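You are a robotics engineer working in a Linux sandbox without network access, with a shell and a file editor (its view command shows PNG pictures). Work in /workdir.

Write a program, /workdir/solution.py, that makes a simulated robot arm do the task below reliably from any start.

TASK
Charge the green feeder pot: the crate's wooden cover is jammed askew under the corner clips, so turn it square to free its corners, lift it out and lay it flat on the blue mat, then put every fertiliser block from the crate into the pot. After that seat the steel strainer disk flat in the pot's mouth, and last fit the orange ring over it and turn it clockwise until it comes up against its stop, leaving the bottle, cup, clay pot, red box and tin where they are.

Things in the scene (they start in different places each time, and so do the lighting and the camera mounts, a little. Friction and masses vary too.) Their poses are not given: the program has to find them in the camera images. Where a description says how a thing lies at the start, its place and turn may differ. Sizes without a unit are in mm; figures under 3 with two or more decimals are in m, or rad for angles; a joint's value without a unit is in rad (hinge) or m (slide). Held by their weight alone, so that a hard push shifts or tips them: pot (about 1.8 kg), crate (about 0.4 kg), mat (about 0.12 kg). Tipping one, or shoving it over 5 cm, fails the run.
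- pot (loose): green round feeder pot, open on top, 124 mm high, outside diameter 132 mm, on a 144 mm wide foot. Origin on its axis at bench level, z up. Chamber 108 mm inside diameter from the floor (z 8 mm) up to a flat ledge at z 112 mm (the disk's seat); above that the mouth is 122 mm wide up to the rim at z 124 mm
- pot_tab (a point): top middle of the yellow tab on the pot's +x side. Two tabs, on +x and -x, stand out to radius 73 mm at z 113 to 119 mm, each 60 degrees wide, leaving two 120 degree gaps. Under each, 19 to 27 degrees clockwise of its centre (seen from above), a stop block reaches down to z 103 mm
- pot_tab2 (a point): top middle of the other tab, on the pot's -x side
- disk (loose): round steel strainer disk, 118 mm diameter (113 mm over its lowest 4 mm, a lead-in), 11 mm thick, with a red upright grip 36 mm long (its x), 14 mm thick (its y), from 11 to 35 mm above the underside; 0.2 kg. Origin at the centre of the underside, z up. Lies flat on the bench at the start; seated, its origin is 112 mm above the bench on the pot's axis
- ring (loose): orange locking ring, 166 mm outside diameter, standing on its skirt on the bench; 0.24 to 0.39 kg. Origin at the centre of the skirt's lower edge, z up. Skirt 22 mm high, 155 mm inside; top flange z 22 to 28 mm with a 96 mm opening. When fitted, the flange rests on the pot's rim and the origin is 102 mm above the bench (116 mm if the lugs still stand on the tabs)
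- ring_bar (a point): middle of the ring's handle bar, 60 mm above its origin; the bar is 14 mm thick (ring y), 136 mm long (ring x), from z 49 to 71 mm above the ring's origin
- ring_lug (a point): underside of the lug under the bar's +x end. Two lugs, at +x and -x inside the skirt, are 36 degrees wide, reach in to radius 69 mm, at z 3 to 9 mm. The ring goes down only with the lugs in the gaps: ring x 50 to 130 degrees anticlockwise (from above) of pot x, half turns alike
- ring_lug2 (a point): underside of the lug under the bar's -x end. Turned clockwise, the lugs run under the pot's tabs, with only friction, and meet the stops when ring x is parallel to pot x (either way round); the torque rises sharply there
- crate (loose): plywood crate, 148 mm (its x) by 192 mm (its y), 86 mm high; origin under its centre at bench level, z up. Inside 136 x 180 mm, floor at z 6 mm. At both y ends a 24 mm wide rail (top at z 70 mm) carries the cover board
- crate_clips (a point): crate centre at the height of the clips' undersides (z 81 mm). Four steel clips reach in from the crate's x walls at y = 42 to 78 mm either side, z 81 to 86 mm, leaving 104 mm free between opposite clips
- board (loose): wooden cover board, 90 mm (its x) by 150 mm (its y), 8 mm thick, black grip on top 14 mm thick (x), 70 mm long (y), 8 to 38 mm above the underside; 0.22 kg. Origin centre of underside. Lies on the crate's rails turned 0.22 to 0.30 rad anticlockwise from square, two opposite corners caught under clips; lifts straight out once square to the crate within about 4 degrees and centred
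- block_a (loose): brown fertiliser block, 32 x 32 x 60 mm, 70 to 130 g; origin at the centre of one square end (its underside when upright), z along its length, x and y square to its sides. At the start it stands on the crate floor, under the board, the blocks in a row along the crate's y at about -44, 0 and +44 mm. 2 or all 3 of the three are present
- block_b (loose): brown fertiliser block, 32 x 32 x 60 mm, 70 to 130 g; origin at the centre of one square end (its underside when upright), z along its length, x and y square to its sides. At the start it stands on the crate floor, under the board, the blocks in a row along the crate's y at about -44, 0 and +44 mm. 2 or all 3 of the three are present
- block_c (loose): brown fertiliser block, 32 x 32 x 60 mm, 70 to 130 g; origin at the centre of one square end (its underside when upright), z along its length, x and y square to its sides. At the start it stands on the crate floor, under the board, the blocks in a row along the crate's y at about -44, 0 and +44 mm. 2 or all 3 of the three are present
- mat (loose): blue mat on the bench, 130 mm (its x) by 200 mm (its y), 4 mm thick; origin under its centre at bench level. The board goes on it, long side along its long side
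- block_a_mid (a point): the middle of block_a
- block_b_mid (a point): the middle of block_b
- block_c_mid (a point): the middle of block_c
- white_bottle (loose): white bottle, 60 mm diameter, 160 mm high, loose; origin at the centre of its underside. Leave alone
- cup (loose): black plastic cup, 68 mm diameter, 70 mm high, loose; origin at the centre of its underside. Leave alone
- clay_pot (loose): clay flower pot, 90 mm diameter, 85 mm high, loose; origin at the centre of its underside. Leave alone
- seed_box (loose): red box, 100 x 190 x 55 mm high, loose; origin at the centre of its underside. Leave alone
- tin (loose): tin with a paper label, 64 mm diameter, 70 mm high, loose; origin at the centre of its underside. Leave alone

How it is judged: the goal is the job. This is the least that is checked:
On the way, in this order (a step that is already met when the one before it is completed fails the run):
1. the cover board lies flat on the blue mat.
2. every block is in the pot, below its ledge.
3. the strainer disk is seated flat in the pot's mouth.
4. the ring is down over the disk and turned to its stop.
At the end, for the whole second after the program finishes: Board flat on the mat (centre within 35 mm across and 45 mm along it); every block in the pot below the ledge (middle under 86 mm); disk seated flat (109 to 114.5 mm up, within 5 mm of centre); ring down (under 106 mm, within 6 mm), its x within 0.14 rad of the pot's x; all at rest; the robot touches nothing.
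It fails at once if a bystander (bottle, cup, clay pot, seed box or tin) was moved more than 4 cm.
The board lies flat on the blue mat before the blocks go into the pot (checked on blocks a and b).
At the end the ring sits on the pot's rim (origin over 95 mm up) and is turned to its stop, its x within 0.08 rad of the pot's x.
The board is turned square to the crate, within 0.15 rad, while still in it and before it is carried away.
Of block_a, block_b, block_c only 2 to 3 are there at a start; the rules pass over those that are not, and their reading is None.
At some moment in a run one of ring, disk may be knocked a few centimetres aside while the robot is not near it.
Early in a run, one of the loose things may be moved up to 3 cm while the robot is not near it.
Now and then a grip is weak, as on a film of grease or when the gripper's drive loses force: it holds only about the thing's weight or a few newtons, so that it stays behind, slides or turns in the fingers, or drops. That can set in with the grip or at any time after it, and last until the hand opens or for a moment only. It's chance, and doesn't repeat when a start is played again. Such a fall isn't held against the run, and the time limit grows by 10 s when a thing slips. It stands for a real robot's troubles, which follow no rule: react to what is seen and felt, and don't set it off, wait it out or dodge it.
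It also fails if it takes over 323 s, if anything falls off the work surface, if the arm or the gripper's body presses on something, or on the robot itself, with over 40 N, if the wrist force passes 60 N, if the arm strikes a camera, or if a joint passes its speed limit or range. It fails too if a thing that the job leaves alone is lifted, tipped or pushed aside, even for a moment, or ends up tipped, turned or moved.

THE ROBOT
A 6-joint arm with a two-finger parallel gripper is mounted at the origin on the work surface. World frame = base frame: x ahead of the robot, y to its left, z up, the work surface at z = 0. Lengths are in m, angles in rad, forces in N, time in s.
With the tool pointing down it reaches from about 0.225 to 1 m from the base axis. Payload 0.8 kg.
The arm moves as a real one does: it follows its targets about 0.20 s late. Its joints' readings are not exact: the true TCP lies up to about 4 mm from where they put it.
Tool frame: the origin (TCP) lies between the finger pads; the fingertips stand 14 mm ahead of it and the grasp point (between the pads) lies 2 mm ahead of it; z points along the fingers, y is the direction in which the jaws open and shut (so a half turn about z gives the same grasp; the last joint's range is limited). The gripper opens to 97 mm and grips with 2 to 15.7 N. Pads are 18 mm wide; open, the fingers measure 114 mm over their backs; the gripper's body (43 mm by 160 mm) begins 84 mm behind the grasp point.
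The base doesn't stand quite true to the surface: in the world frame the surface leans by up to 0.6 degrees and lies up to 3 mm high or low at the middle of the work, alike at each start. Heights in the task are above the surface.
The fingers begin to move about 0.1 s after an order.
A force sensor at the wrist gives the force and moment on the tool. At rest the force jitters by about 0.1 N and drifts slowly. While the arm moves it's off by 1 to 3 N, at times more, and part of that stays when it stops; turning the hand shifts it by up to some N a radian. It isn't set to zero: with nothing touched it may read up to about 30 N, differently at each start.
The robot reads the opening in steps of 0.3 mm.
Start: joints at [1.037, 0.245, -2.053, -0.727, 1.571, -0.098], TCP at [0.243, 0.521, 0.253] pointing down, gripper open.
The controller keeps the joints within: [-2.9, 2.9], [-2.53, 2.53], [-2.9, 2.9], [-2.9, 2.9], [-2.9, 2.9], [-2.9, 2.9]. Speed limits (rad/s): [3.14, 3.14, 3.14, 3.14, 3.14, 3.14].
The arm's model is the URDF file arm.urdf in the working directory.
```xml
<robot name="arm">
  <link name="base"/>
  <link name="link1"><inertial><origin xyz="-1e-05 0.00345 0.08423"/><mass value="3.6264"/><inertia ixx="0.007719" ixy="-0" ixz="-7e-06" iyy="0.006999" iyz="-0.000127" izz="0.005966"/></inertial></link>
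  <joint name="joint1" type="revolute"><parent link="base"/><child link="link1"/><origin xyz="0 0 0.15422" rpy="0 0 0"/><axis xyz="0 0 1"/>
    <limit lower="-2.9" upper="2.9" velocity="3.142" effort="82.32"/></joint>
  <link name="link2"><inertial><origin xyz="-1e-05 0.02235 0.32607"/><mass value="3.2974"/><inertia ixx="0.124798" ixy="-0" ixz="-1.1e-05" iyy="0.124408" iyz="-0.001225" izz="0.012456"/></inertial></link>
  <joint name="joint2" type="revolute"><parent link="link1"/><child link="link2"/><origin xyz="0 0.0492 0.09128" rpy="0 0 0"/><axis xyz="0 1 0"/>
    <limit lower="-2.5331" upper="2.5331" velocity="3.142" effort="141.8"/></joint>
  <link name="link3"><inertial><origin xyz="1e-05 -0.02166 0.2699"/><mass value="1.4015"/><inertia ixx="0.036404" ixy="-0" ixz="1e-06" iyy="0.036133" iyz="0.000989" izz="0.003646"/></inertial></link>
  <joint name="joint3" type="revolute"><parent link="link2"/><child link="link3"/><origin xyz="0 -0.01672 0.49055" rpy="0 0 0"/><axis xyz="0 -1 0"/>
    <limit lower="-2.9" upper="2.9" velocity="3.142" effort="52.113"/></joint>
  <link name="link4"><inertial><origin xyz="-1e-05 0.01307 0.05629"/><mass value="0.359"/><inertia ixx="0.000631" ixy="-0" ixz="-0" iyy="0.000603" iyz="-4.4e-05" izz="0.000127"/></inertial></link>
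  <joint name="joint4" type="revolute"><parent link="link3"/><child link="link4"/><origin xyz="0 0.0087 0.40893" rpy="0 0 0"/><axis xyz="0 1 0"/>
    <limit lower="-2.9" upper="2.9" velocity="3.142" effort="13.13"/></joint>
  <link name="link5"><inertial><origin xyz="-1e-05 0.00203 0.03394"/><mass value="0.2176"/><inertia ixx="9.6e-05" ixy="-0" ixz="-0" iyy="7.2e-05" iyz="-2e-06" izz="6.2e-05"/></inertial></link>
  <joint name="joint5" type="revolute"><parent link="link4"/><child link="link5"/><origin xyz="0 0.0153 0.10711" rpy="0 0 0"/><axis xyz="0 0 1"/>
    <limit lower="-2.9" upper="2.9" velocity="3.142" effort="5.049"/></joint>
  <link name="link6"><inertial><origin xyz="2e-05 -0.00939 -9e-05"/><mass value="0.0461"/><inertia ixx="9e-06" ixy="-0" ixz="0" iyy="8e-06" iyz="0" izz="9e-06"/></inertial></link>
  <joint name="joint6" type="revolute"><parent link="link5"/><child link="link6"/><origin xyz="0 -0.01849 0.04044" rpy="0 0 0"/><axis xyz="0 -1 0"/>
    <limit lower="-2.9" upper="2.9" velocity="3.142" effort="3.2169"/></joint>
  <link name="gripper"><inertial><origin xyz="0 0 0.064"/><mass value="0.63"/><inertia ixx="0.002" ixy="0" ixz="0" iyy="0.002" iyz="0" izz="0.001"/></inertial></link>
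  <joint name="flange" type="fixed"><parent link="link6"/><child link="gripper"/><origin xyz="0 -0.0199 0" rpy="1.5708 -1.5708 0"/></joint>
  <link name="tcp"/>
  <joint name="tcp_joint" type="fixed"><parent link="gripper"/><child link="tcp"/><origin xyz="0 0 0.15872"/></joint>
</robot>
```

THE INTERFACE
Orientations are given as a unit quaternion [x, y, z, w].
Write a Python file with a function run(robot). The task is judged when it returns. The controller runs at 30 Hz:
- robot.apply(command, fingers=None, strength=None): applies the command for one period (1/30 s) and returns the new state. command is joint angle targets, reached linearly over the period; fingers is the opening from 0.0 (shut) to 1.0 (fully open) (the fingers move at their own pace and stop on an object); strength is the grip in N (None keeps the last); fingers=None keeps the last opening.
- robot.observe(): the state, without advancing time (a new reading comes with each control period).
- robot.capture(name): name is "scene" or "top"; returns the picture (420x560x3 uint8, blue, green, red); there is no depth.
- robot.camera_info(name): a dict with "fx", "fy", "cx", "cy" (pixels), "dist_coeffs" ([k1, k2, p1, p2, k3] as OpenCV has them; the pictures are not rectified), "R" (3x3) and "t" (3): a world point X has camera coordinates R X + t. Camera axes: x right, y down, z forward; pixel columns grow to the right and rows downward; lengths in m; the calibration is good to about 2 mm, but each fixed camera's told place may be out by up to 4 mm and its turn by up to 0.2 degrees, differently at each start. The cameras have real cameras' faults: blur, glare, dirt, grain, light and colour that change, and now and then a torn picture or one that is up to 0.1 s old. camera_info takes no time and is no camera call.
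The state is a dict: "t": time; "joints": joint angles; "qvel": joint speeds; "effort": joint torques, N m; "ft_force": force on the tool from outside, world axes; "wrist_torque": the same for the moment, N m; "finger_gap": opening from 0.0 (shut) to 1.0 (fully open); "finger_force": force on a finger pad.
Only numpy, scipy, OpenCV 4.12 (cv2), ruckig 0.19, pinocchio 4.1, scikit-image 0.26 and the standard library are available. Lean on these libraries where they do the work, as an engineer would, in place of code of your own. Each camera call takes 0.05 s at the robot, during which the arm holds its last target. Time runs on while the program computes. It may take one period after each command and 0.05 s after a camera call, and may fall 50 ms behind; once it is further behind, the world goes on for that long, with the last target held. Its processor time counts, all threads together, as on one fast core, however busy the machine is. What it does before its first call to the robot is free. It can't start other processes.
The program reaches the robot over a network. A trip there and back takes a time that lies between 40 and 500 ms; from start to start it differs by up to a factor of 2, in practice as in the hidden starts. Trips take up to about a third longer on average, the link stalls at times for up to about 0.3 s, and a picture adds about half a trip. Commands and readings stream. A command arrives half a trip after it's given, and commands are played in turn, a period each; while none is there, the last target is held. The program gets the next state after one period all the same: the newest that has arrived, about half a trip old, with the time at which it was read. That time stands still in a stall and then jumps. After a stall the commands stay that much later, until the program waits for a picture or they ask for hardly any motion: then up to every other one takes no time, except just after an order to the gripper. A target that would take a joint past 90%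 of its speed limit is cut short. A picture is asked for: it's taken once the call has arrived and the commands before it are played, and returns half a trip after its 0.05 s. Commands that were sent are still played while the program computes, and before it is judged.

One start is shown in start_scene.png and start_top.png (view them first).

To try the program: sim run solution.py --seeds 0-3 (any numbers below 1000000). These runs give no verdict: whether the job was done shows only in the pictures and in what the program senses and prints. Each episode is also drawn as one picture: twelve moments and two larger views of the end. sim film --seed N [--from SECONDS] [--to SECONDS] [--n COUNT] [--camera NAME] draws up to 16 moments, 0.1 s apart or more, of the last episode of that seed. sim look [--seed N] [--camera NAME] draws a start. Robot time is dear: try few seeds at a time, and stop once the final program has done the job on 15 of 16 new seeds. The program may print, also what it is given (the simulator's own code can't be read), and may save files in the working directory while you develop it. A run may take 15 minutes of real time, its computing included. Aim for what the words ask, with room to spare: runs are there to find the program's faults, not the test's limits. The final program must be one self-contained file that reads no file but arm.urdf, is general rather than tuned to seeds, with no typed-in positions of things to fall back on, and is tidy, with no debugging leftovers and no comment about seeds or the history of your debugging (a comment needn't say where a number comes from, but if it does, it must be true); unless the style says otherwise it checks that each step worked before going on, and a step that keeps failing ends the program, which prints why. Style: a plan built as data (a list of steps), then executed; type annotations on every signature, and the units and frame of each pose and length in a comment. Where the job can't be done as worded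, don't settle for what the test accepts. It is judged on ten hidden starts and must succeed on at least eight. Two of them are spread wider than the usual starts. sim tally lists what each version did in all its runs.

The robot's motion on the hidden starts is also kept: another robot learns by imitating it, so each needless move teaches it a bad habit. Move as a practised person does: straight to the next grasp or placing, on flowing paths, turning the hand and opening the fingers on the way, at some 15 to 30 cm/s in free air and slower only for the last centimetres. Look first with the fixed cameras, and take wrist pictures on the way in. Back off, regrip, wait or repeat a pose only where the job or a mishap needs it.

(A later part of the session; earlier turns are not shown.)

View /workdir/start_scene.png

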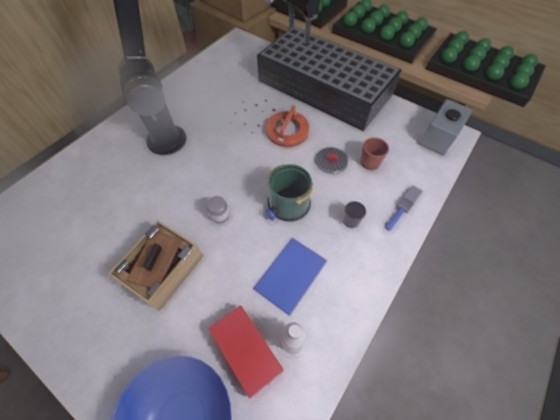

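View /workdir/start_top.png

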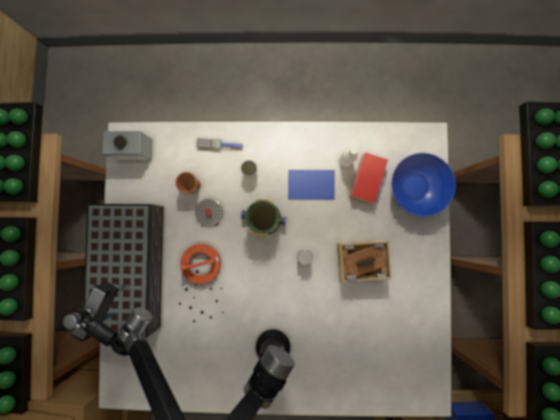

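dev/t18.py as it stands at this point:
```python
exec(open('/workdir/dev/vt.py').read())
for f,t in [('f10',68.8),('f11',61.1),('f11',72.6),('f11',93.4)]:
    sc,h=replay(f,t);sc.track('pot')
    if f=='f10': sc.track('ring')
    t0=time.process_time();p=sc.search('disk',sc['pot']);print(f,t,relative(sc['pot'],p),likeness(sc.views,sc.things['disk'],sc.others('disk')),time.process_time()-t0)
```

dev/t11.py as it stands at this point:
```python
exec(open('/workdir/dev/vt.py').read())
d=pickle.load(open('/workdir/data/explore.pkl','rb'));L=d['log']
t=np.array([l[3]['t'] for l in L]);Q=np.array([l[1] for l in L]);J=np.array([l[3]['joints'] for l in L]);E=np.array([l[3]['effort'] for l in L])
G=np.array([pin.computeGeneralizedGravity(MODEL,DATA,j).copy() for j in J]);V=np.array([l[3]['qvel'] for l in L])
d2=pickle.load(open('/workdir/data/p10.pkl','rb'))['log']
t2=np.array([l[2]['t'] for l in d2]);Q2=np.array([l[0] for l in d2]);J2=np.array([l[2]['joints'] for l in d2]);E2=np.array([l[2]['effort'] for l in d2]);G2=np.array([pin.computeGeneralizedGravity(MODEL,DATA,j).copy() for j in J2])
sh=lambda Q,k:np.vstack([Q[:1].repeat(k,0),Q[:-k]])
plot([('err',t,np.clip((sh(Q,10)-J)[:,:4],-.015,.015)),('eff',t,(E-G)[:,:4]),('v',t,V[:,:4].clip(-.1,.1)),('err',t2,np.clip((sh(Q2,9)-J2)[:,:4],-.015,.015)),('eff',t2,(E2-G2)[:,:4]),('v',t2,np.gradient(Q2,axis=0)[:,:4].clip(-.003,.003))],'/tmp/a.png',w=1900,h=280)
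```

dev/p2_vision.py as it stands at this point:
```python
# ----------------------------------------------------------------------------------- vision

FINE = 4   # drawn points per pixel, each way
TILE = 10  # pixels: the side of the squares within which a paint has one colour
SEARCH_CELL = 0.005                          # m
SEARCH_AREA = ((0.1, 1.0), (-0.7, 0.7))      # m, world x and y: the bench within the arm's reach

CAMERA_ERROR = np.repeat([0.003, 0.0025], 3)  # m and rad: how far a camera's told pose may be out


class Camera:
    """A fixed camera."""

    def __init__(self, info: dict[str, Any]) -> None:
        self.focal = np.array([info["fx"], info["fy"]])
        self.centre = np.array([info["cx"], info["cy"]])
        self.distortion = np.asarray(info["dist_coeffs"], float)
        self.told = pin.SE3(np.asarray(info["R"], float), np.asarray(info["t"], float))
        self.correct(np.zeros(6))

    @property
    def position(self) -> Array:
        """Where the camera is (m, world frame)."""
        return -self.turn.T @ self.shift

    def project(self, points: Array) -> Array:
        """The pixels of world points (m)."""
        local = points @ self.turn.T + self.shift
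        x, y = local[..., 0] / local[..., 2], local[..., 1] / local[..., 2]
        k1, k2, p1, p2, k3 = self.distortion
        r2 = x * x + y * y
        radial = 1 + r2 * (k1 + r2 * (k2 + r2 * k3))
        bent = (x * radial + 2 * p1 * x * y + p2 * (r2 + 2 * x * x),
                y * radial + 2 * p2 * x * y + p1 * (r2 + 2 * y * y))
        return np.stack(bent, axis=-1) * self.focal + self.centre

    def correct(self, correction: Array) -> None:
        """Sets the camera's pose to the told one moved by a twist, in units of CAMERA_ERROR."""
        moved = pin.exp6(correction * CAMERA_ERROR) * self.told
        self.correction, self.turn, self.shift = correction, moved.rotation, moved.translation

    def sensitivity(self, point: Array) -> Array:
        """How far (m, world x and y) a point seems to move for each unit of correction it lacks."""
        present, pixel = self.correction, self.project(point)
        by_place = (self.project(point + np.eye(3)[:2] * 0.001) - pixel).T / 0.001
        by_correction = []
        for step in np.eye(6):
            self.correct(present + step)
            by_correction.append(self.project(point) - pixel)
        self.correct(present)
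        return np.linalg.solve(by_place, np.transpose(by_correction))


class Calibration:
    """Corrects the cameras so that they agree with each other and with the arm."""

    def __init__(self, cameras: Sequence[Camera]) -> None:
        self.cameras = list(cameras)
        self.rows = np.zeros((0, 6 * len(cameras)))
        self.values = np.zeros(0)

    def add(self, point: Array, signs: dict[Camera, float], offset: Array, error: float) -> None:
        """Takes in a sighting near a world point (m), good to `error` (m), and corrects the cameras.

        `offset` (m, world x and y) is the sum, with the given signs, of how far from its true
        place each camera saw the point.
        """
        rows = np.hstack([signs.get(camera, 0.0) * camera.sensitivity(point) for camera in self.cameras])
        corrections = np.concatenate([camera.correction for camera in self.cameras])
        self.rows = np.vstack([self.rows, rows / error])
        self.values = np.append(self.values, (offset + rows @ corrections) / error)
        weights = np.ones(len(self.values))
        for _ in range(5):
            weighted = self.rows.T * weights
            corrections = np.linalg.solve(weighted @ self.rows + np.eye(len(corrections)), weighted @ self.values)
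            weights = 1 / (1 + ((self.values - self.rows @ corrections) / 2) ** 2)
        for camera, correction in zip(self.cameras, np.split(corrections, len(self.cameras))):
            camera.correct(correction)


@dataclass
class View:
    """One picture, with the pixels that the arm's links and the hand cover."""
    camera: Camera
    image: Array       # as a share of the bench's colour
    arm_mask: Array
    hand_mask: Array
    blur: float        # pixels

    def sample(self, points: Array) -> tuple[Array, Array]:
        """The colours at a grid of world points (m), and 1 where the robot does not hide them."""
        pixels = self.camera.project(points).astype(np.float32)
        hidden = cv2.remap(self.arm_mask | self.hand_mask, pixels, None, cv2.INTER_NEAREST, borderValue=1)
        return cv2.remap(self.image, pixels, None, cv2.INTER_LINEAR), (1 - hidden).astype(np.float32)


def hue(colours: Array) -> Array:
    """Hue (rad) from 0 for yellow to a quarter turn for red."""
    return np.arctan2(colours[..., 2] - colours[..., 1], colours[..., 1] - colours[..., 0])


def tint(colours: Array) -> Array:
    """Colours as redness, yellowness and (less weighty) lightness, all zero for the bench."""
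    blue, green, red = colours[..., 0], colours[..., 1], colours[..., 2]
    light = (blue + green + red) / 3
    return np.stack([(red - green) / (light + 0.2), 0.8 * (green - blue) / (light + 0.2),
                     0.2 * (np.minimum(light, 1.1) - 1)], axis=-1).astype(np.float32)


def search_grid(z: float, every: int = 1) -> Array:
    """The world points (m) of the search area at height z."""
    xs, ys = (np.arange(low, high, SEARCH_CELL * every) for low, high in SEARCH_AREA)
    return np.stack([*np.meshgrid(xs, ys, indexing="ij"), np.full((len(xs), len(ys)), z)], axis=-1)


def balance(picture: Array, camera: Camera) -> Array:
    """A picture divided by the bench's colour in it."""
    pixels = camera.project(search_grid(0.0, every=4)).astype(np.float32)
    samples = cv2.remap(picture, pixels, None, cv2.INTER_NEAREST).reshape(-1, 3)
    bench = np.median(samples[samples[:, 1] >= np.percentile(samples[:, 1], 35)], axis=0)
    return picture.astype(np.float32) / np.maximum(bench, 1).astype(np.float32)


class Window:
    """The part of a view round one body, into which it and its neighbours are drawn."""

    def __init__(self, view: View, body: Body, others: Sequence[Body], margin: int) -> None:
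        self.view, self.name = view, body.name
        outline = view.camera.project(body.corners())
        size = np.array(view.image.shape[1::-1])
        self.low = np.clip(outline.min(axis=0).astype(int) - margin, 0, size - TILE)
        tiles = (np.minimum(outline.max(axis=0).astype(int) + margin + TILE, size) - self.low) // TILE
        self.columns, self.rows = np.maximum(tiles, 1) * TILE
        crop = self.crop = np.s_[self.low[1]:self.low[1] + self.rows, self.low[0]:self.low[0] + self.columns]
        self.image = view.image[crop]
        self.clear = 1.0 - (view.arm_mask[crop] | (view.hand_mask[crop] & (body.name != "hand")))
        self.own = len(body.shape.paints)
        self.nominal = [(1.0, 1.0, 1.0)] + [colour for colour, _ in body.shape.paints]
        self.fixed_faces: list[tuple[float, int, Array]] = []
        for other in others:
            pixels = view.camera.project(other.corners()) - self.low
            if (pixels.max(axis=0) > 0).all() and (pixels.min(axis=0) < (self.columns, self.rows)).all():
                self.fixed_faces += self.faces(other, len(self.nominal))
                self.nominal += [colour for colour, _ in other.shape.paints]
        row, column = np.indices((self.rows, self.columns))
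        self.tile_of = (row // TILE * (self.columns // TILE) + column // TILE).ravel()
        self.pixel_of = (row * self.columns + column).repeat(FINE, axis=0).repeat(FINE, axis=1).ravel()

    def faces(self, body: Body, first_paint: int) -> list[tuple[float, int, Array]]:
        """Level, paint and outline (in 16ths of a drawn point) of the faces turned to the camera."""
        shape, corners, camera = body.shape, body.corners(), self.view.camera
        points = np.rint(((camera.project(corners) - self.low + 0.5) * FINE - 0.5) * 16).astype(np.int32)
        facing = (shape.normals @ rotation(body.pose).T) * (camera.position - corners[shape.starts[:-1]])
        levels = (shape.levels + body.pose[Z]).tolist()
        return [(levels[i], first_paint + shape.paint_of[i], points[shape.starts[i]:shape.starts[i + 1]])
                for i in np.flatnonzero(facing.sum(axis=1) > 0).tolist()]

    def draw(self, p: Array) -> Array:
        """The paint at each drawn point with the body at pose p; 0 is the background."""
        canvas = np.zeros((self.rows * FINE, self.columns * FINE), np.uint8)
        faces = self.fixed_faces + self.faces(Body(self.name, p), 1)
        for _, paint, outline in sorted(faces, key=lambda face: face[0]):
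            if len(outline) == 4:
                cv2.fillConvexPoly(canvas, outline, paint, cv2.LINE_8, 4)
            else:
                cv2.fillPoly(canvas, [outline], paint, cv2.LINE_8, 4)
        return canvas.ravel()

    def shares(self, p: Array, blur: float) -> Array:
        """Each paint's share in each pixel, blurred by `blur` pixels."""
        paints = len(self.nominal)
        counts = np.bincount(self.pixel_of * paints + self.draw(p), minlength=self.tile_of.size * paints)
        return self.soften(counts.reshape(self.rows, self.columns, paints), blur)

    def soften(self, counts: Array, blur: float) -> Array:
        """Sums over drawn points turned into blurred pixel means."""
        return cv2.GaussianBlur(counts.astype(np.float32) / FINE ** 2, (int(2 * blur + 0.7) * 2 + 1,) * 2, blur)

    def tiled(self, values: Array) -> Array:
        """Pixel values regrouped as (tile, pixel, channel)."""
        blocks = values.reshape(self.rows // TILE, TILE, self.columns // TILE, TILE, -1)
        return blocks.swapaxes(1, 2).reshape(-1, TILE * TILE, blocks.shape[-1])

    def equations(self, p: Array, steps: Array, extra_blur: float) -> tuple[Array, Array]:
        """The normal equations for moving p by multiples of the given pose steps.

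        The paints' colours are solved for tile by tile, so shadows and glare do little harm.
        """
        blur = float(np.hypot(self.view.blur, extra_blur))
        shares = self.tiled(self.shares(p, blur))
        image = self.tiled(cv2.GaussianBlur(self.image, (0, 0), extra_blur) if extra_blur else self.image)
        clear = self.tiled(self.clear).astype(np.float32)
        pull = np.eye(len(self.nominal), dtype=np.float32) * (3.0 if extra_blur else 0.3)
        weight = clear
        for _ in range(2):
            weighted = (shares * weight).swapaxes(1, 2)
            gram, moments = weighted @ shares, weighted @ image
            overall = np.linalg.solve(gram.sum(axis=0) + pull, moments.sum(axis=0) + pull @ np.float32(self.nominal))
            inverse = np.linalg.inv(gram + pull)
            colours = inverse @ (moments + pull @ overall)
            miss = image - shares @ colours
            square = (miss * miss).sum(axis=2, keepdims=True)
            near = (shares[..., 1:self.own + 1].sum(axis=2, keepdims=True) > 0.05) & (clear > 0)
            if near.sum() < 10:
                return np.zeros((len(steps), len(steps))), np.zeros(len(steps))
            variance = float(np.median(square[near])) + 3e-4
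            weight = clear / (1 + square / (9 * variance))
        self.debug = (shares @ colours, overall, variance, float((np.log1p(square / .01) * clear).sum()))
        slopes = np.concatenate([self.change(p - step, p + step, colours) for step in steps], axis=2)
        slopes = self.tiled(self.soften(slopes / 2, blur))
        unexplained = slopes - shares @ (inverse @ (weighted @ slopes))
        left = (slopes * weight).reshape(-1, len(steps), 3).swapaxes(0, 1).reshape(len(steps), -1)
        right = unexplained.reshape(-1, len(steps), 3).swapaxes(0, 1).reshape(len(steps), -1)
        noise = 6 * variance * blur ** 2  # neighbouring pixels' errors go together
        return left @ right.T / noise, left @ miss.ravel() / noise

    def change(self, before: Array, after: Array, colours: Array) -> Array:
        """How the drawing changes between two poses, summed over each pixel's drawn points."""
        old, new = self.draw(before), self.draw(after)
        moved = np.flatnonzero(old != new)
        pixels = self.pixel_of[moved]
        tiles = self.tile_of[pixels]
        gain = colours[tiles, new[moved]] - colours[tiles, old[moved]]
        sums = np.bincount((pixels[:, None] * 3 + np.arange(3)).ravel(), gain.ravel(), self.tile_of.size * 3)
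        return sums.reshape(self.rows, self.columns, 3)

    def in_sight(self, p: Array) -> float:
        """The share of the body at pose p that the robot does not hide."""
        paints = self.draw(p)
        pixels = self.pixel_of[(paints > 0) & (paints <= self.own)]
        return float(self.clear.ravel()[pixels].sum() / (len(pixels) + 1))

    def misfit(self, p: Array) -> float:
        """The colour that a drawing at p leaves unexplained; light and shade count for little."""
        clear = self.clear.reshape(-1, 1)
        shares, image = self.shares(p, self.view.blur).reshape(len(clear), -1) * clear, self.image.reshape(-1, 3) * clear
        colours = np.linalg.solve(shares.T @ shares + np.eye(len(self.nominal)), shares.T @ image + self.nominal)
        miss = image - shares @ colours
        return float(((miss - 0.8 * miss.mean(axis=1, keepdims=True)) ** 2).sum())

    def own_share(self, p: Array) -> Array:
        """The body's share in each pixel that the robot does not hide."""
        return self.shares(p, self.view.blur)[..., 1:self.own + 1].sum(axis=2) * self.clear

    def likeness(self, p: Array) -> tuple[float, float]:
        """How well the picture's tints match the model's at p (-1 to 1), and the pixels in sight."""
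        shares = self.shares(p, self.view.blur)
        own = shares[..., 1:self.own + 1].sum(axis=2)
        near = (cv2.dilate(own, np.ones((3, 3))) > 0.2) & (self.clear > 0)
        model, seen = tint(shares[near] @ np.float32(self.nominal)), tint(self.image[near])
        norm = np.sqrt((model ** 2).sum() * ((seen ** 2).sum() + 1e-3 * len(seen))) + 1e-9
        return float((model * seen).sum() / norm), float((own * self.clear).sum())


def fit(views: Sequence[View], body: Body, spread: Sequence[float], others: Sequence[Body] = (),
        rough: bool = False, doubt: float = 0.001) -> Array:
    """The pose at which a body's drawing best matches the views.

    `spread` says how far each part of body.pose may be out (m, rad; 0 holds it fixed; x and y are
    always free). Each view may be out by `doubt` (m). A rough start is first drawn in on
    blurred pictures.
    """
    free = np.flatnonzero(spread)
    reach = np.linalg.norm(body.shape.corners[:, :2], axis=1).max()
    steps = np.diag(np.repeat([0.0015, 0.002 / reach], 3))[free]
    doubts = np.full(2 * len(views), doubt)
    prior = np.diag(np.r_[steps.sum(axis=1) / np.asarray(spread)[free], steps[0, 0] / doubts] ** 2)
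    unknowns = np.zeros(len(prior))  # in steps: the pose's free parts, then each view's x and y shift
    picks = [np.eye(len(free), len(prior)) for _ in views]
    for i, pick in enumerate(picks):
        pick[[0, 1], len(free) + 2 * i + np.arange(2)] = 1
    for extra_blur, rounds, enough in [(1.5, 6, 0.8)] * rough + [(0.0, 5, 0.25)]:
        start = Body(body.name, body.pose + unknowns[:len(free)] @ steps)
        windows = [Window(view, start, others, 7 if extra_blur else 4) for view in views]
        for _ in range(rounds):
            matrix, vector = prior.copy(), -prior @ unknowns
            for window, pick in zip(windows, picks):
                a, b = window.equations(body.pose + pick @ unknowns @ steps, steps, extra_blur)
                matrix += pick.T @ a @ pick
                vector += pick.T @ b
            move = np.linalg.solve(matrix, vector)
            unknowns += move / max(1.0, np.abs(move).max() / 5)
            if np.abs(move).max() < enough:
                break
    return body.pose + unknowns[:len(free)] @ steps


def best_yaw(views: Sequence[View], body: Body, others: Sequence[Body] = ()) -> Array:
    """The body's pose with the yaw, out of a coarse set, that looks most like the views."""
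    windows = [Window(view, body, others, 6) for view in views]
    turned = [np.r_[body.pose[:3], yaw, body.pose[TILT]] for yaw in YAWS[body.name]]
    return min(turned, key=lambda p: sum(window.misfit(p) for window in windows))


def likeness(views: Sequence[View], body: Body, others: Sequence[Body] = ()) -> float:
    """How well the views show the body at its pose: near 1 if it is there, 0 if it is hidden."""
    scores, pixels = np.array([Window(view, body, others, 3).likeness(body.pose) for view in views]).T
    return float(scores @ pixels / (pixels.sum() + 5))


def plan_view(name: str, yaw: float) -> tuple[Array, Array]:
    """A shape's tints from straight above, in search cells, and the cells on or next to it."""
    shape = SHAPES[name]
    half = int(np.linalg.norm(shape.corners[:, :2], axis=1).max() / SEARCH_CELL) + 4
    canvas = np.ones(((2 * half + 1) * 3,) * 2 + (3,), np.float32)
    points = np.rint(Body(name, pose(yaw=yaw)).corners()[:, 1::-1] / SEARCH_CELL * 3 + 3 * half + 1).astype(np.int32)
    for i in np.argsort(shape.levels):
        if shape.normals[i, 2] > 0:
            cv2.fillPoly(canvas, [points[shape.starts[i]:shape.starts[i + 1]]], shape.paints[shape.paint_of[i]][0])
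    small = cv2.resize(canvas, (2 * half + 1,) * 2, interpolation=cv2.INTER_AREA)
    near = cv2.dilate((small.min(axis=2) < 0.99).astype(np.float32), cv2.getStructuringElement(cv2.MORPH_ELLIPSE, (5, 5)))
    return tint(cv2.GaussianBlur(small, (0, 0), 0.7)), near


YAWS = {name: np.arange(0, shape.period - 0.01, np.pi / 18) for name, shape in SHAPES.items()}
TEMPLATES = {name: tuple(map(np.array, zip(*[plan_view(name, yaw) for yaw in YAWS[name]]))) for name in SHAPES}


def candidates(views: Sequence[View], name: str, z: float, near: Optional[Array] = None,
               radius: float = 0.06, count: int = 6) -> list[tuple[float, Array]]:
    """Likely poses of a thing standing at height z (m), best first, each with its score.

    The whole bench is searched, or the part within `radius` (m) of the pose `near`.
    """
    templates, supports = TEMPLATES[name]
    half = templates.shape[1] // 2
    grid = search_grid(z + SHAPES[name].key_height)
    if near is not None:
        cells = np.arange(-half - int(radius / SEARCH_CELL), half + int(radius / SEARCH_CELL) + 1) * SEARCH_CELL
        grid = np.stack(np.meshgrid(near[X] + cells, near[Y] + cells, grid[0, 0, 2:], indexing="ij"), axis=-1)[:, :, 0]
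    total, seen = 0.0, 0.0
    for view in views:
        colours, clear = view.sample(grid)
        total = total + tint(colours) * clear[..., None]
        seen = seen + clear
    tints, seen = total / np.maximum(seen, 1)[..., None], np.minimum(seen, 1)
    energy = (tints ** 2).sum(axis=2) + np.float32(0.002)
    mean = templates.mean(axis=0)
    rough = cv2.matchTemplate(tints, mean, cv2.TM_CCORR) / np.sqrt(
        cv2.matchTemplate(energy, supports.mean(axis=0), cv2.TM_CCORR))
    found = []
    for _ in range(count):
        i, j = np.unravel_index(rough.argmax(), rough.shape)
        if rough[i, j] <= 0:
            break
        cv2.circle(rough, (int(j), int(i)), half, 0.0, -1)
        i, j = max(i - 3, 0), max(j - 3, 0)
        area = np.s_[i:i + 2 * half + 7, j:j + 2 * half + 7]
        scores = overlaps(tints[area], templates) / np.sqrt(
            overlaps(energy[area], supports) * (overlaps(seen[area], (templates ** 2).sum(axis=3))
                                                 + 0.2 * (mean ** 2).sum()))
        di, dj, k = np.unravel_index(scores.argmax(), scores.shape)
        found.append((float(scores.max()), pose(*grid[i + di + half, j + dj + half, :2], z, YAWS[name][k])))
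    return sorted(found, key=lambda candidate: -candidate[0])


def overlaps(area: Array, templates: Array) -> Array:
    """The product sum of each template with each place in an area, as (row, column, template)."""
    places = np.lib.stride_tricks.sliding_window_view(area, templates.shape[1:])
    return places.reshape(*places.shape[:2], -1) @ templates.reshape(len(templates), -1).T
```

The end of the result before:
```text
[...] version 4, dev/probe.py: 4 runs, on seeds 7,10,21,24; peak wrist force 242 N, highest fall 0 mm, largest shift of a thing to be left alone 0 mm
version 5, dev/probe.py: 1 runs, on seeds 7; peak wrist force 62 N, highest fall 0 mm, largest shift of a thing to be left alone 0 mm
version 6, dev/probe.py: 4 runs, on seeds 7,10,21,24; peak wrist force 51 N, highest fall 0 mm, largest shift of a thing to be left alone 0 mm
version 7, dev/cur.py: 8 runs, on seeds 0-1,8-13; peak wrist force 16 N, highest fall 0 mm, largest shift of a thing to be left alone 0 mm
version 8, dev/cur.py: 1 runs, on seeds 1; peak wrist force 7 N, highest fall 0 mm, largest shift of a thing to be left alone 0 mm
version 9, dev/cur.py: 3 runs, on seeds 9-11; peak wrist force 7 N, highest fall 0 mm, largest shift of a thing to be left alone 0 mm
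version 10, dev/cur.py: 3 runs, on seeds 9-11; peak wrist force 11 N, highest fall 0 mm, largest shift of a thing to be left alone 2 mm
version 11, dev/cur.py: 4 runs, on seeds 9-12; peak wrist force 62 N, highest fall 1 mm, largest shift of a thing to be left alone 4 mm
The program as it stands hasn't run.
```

```bash
cd /workdir; cat dev/ed.py; sed -i "s/sc,h=replay(f,t);sc.track('pot')/sc,h=replay(f,t);sc.things['pot'].pose=sc.measure('pot',sc['pot'],LEVEL)[1]/" dev/t18.py; python dev/t18.py; cat /tmp/g.txt | grep -E '^seed'
```

View /workdir/pics/part_1_10.png

```text
def sub(f,*pairs):
    f='/workdir/dev/'+f;s=open(f).read()
    for a,b in pairs:
        assert a in s,(f,a)
        s=s.replace(a,b)
    open(f,'w').write(s)
def cut(f,a,b,new):
    f='/workdir/dev/'+f;s=open(f).read();i=s.index(a);j=s.index(b,i);open(f,'w').write(s[:i]+new+s[j:])
f10 68.8 [ 0.1768 -0.1599 -0.     -2.457   0.     -0.    ] 0.9216947545641591 2.433414837
f11 61.1 [-0.0001 -0.0023  0.1213 -0.2635 -0.     -0.    ] 0.7663791979429437 1.5956011700000001
f11 72.6 [-0.0008 -0.0003  0.121  -0.292  -0.     -0.    ] 0.7638741932482432 1.710768164000001
f11 93.4 [-0.0012  0.0015  0.1213 -0.2427  0.     -0.    ] 0.7564829645881298 1.4440380269999995
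seed 9: ran (72.8 s, 1.97 s of it while the program computed)
seed 10: stopped at 70.80 s: the force at the wrist passed 60 N (70.8 s, 2.82 s of it while the program computed)
seed 11: ran (111.04 s, 5.86 s of it while the program computed)
seed 12: ran (99.55 s, 1.77 s of it while the program computed)
seed 9 drawn, picture: /workdir/pics/film_61_9.png
seed 10 drawn, picture: /workdir/pics/film_61_10.png
seed 11 drawn, picture: /workdir/pics/film_61_11.png
seed 12 drawn, picture: /workdir/pics/film_61_12.png
```

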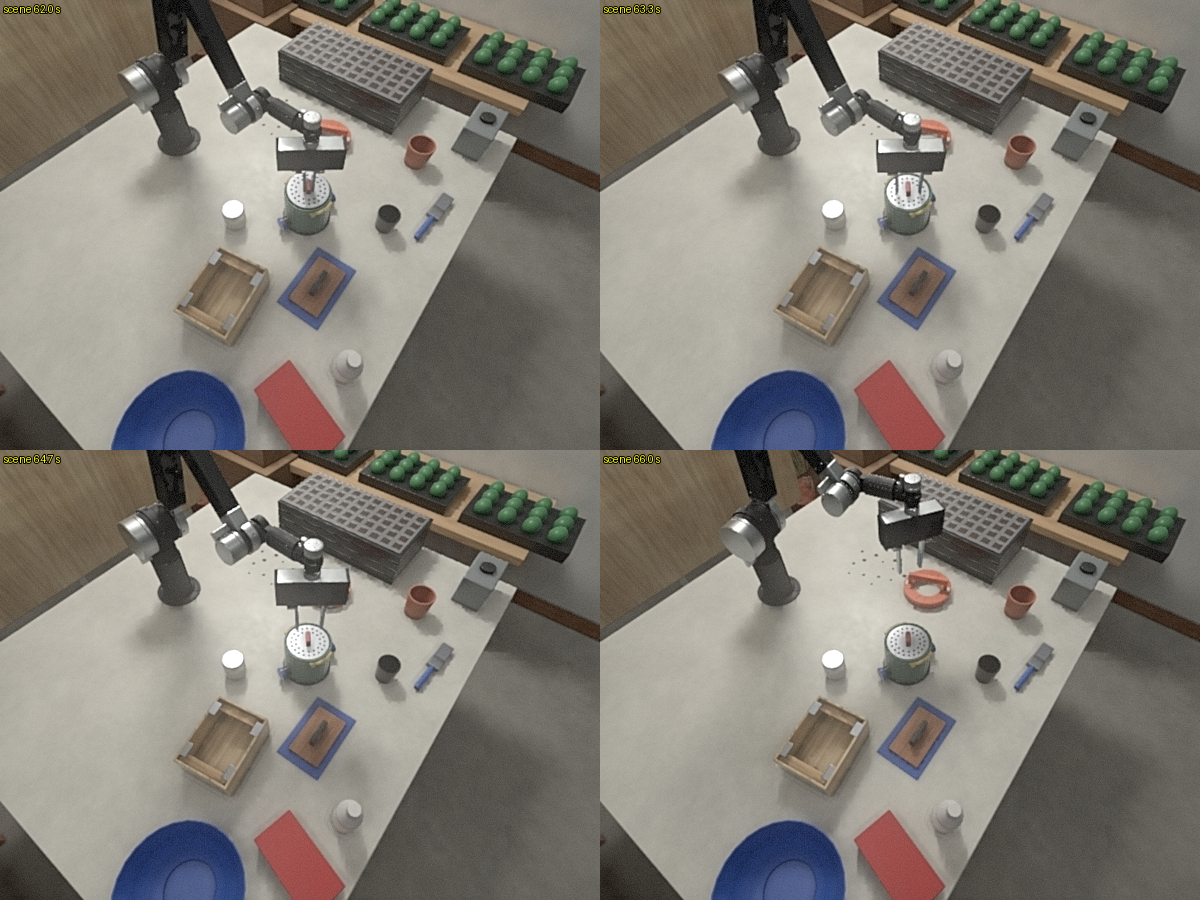

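```bash
cd /workdir; cat > dev/t19.py <<'E'
exec(open('/workdir/dev/vt.py').read())
sc,h=replay('f10',68.8);print([round(s['t'],1) for s,_,_ in sc.hist]);sc.things['pot'].pose=sc.measure('pot',sc['pot'],LEVEL)[1];sc.track('ring')
print({k:v.pose for k,v in sc.things.items()})
d0=sc['disk'].copy()
print(sc.measure('disk',d0,LEVEL,True))
print(sc.measure('disk',above_bench(sc['pot'],.115),LEVEL,True))
p=sc.search('disk',sc['pot']);print(p)
cv2.imwrite('/tmp/a.png',np.vstack([show(sc.views,sc.things['disk'],sc.others('disk'),560),np.hstack([(v.image*180).clip(0,255).astype(np.uint8) for v in sc.views])]))
E
python dev/t19.py
```

View /tmp/a.png

```text
[0.4, 5.5, 7.2, 11.7, 15.3, 19.5, 23.3, 26.9, 30.9, 35.3, 44.1, 47.8, 50.2, 52.4, 54.1, 57.0, 60.4, 63.2, 64.7, 67.2]
{'pot': array([ 0.5444,  0.0179, -0.0013,  2.7925,  0.004 ,  0.0085]), 'mat': array([ 0.7014, -0.1478, -0.0033,  0.0237,  0.004 ,  0.0085]), 'crate': array([ 0.5302, -0.32  , -0.0025,  0.1585,  0.004 ,  0.0085]), 'board': array([ 0.5308, -0.3184,  0.0675,  0.4138,  0.004 ,  0.0085]), 'ring': array([0.4211, 0.3116, 0.001 , 0.4028, 0.004 , 0.0085]), 'disk': array([ 0.5742,  0.3029, -0.0003,  2.6642,  0.004 ,  0.0085])}
(-0.05167421315767559, array([ 0.5783,  0.3009, -0.0003,  2.8424,  0.004 ,  0.0085]))
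(0.678396722441837, array([0.5442, 0.0157, 0.1137, 2.272 , 0.004 , 0.0085]))
[0.433  0.2287 0.0005 0.3356 0.004  0.0085]
```

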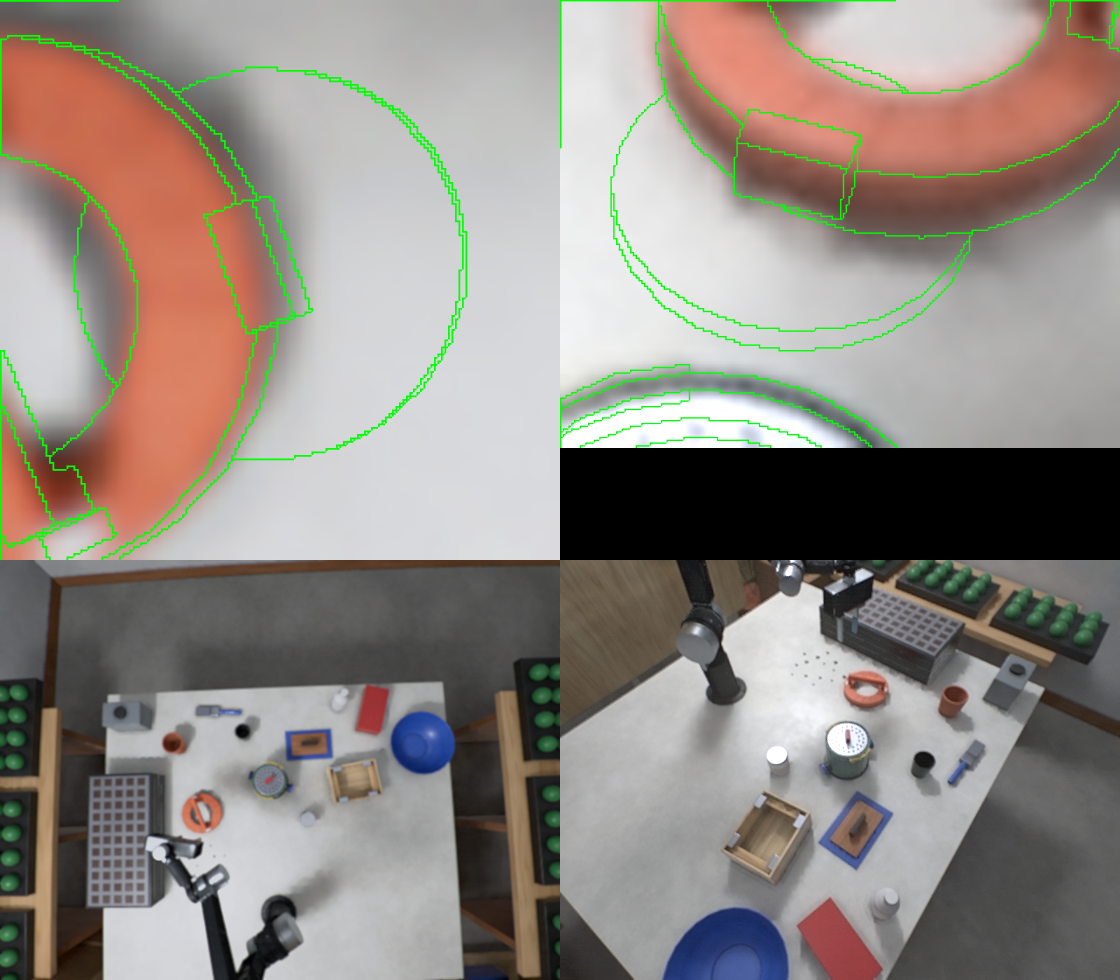

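```bash
cd /workdir; grep -n -A8 'def tint' dev/p2_vision.py; cat > /tmp/e.py <<'E'
import sys;sys.path.insert(0,'/workdir/dev')
from ed import *
sub('p2_vision.py',
('''    def draw(self, p: Array) -> Array:
        """The paint at each drawn point with the body at pose p; 0 is the background."""''','''    def draw(self, p: Optional[Array]) -> Array:
        """The paint at each drawn point with the body at pose p, or absent; 0 is the background."""'''),
('self.fixed_faces + self.faces(Body(self.name, p), 1)','self.fixed_faces + ([] if p is None else self.faces(Body(self.name, p), 1))'),
('def shares(self, p: Array, blur','def shares(self, p: Optional[Array], blur'),
('''tint(self.image[near])
''','''tint(self.image[near])
        if self.name == "disk":  # so plain that a neighbour's colours would pass for its own
            without = tint(self.shares(None, self.view.blur)[near] @ np.float32(self.nominal))
            model, seen = model - without, seen - without
'''))
E
python /tmp/e.py; python dev/t18.py; python dev/t19.py; cat > dev/t20.py <<'E'
exec(open('/workdir/dev/vt.py').read())
for s in range(30):
    d=load(s);a=_A();a.robot=_A();a.robot.camera_info=lambda c:d['info'][c];sc=Scene(a)
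    out=[]
    for k in range(2):
        sc=Scene(a);z=np.zeros((420,560),np.uint8)
        sc.views=[View(cam,balance(d['ims'][c][k],cam),z,z,BLUR[c]) for c,cam in sc.cameras.items()]
        for n in('pot','mat','crate'):sc.find(n)
        sc.refit("board", compose(sc["crate"], pose(z=RAILS, yaw=0.26)), LEVEL)
        for n in('pot','mat','crate'):sc.tie_views(n)
        sc.find('ring');sc.tie_views('ring');sc.find('disk')
        out.append(np.array([sc[n][3] for n in('pot','ring','disk')]))
    print(s,out[0],wrap(out[0]-out[1],np.pi),[round(likeness(sc.views,sc.things[n],sc.others(n)),2) for n in sc.things],len(sc.fixtures()),'ring-disk',round(apart(sc['ring'],sc['disk']),3))
E
python dev/t20.py
```

```text
102:def tint(colours: Array) -> Array:
103-    """Colours as redness, yellowness and (less weighty) lightness, all zero for the bench."""
104-    blue, green, red = colours[..., 0], colours[..., 1], colours[..., 2]
105-    light = (blue + green + red) / 3
106-    return np.stack([(red - green) / (light + 0.2), 0.8 * (green - blue) / (light + 0.2),
107-                     0.2 * (np.minimum(light, 1.1) - 1)], axis=-1).astype(np.float32)
108-
109-
110-def search_grid(z: float, every: int = 1) -> Array:
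f10 68.8 [-0.0013  0.0038  0.1211 -0.5269  0.     -0.    ] 0.8778391439449221 0.8304206490000001
f11 61.1 [-0.0001 -0.0023  0.1213 -0.2635 -0.     -0.    ] 0.9079238485412964 0.8923846259999997
f11 72.6 [-0.0008 -0.0003  0.121  -0.292  -0.     -0.    ] 0.9027255948083054 0.9313795730000001
f11 93.4 [-0.0012  0.0015  0.1213 -0.2427  0.     -0.    ] 0.906249527351674 0.9093219129999994
[0.4, 5.5, 7.2, 11.7, 15.3, 19.5, 23.3, 26.9, 30.9, 35.3, 44.1, 47.8, 50.2, 52.4, 54.1, 57.0, 60.4, 63.2, 64.7, 67.2]
{'pot': array([ 0.5444,  0.0179, -0.0013,  2.7925,  0.004 ,  0.0085]), 'mat': array([ 0.7014, -0.1478, -0.0033,  0.0237,  0.004 ,  0.0085]), 'crate': array([ 0.5302, -0.32  , -0.0025,  0.1585,  0.004 ,  0.0085]), 'board': array([ 0.5308, -0.3184,  0.0675,  0.4138,  0.004 ,  0.0085]), 'ring': array([0.4211, 0.3116, 0.001 , 0.4028, 0.004 , 0.0085]), 'disk': array([ 0.5742,  0.3029, -0.0003,  2.6642,  0.004 ,  0.0085])}
(-0.05358409192105431, array([ 0.5783,  0.3009, -0.0003,  2.8424,  0.004 ,  0.0085]))
(0.8819573863874761, array([0.5442, 0.0157, 0.1137, 2.272 , 0.004 , 0.0085]))
[0.5454 0.0134 0.1198 2.2656 0.004  0.0085]
0 [2.6587 1.7202 1.7192] [0.0022 0.003  1.2566] [0.82, 0.96, 0.91, 0.97, 0.95, 0.42] 0 ring-disk 0.22
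1 [0.4541 1.7254 2.3844] [ 0.0031 -0.0027 -0.0644] [0.86, 0.99, 0.93, 0.98, 0.96, 0.86] 2536 ring-disk 0.207
2 [2.7321 2.1043 2.7605] [ 0.0036  0.0096 -0.1801] [0.87, 0.98, 0.92, 0.97, 0.95, 0.75] 2869 ring-disk 0.196
3 [0.0889 3.0155 1.0604] [-0.0063  0.     -0.048 ] [0.86, 0.98, 0.92, 0.97, 0.96, 0.79] 2202 ring-disk 0.201
4 [2.7264 2.0891 0.3901] [0.0041 0.004  0.0113] [0.89, 0.98, 0.91, 0.96, 0.96, 0.82] 4689 ring-disk 0.261
5 [2.9264 2.4381 1.9792] [ 0.0003 -0.0047  0.0475] [0.86, 0.98, 0.89, 0.95, 0.94, 0.65] 1830 ring-disk 0.181
6 [3.0066 2.6005 2.3814] [-0.0003  0.015   0.0187] [0.87, 0.99, 0.91, 0.96, 0.97, 0.81] 3967 ring-disk 0.246
7 [2.8782 2.1037 0.7275] [-0.0015 -0.0008 -0.0379] [0.9, 0.99, 0.94, 0.97, 0.97, 0.88] 1930 ring-disk 0.255
8 [0.2889 2.0433 1.6909] [-0.0044 -0.0015  0.0666] [0.9, 0.99, 0.9, 0.95, 0.97, 0.82] 4314 ring-disk 0.231
9 [0.2806 0.3905 1.7036] [0.0151 0.0032 0.0065] [0.84, 0.98, 0.9, 0.96, 0.89, 0.64] 491 ring-disk 0.227
10 [2.7911 0.3864 2.6486] [ 0.0007 -0.0078  0.0395] [0.87, 0.99, 0.9, 0.97, 0.95, 0.79] 2088 ring-disk 0.194
11 [2.6654 0.7478 2.6196] [ 0.001  -0.0029  0.0213] [0.86, 0.97, 0.85, 0.91, 0.96, 0.83] 0 ring-disk 0.216
12 [2.8026 0.4629 1.9612] [ 0.0008  0.006  -0.0039] [0.91, 0.99, 0.94, 0.97, 0.97, 0.85] 1223 ring-disk 0.195
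13 [2.9036 0.3086 0.1964] [0.0043 0.0025 0.0244] [0.87, 0.95, 0.92, 0.97, 0.96, 0.76] 1154 ring-disk 0.248
14 [0.9349 2.3222 2.5509] [ 0.028   0.0005 -0.08  ] [0.81, 0.99, 0.91, 0.97, 0.98, 0.88] 2024 ring-disk 0.179
15 [2.6889 2.1268 1.655 ] [ 0.0007 -0.001   0.0785] [0.93, 0.99, 0.93, 0.98, 0.98, 0.84] 2900 ring-disk 0.211
16 [2.9884 0.2686 2.148 ] [-0.0013  0.0006  0.0565] [0.91, 0.99, 0.9, 0.97, 0.98, 0.8] 1027 ring-disk 0.277
17 [2.9932 2.6844 2.8383] [-0.0014  0.0127 -0.0156] [0.83, 0.98, 0.9, 0.96, 0.95, 0.71] 3035 ring-disk 0.196
18 [2.7088 1.6683 2.45  ] [ 0.0036  0.0033 -0.0158] [0.89, 0.98, 0.87, 0.95, 0.95, 0.73] 2058 ring-disk 0.175
19 [2.7025 1.0852 2.8148] [0.0018 0.0024 0.0058] [0.91, 0.99, 0.89, 0.95, 0.98, 0.85] 1195 ring-disk 0.337
20 [0.0161 0.8624 0.63  ] [-0.0029 -0.0053 -0.0409] [0.89, 0.99, 0.89, 0.95, 0.97, 0.84] 3133 ring-disk 0.183
21 [2.7433 1.6629 1.4183] [ 0.0006 -0.0061  0.0541] [0.83, 0.97, 0.92, 0.97, 0.96, 0.81] 1981 ring-disk 0.21
22 [0.1578 2.6852 2.4352] [ 0.0006 -0.0032  0.0125] [0.85, 0.99, 0.92, 0.97, 0.97, 0.73] 2497 ring-disk 0.258
23 [2.7511 1.2305 1.4157] [-0.     -0.0006  0.0222] [0.9, 0.99, 0.93, 0.97, 0.98, 0.8] 1279 ring-disk 0.23
24 [0.0154 1.7694 1.7368] [ 0.0011 -0.0249  0.0098] [0.88, 0.97, 0.93, 0.97, 0.96, 0.66] 2570 ring-disk 0.19
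25 [3.0003 0.464  0.1763] [-0.0013 -0.     -0.0333] [0.93, 0.99, 0.92, 0.97, 0.98, 0.86] 1149 ring-disk 0.202
26 [0.2103 2.4441 0.724 ] [ 0.0001 -0.0054 -0.0421] [0.9, 0.99, 0.9, 0.95, 0.96, 0.82] 4151 ring-disk 0.183
27 [2.9644 1.9204 2.5318] [ 0.0017  0.0039 -0.0237] [0.91, 0.99, 0.93, 0.97, 0.98, 0.83] 1728 ring-disk 0.323
28 [2.6525 2.9264 1.6491] [ 0.     -0.0066  0.0621] [0.9, 0.99, 0.92, 0.98, 0.98, 0.86] 1209 ring-disk 0.346
29 [2.9224 2.7571 1.2384] [-0.004   0.0026 -0.0113] [0.78, 0.97, 0.93, 0.96, 0.96, 0.78] 1854 ring-disk 0.208
```

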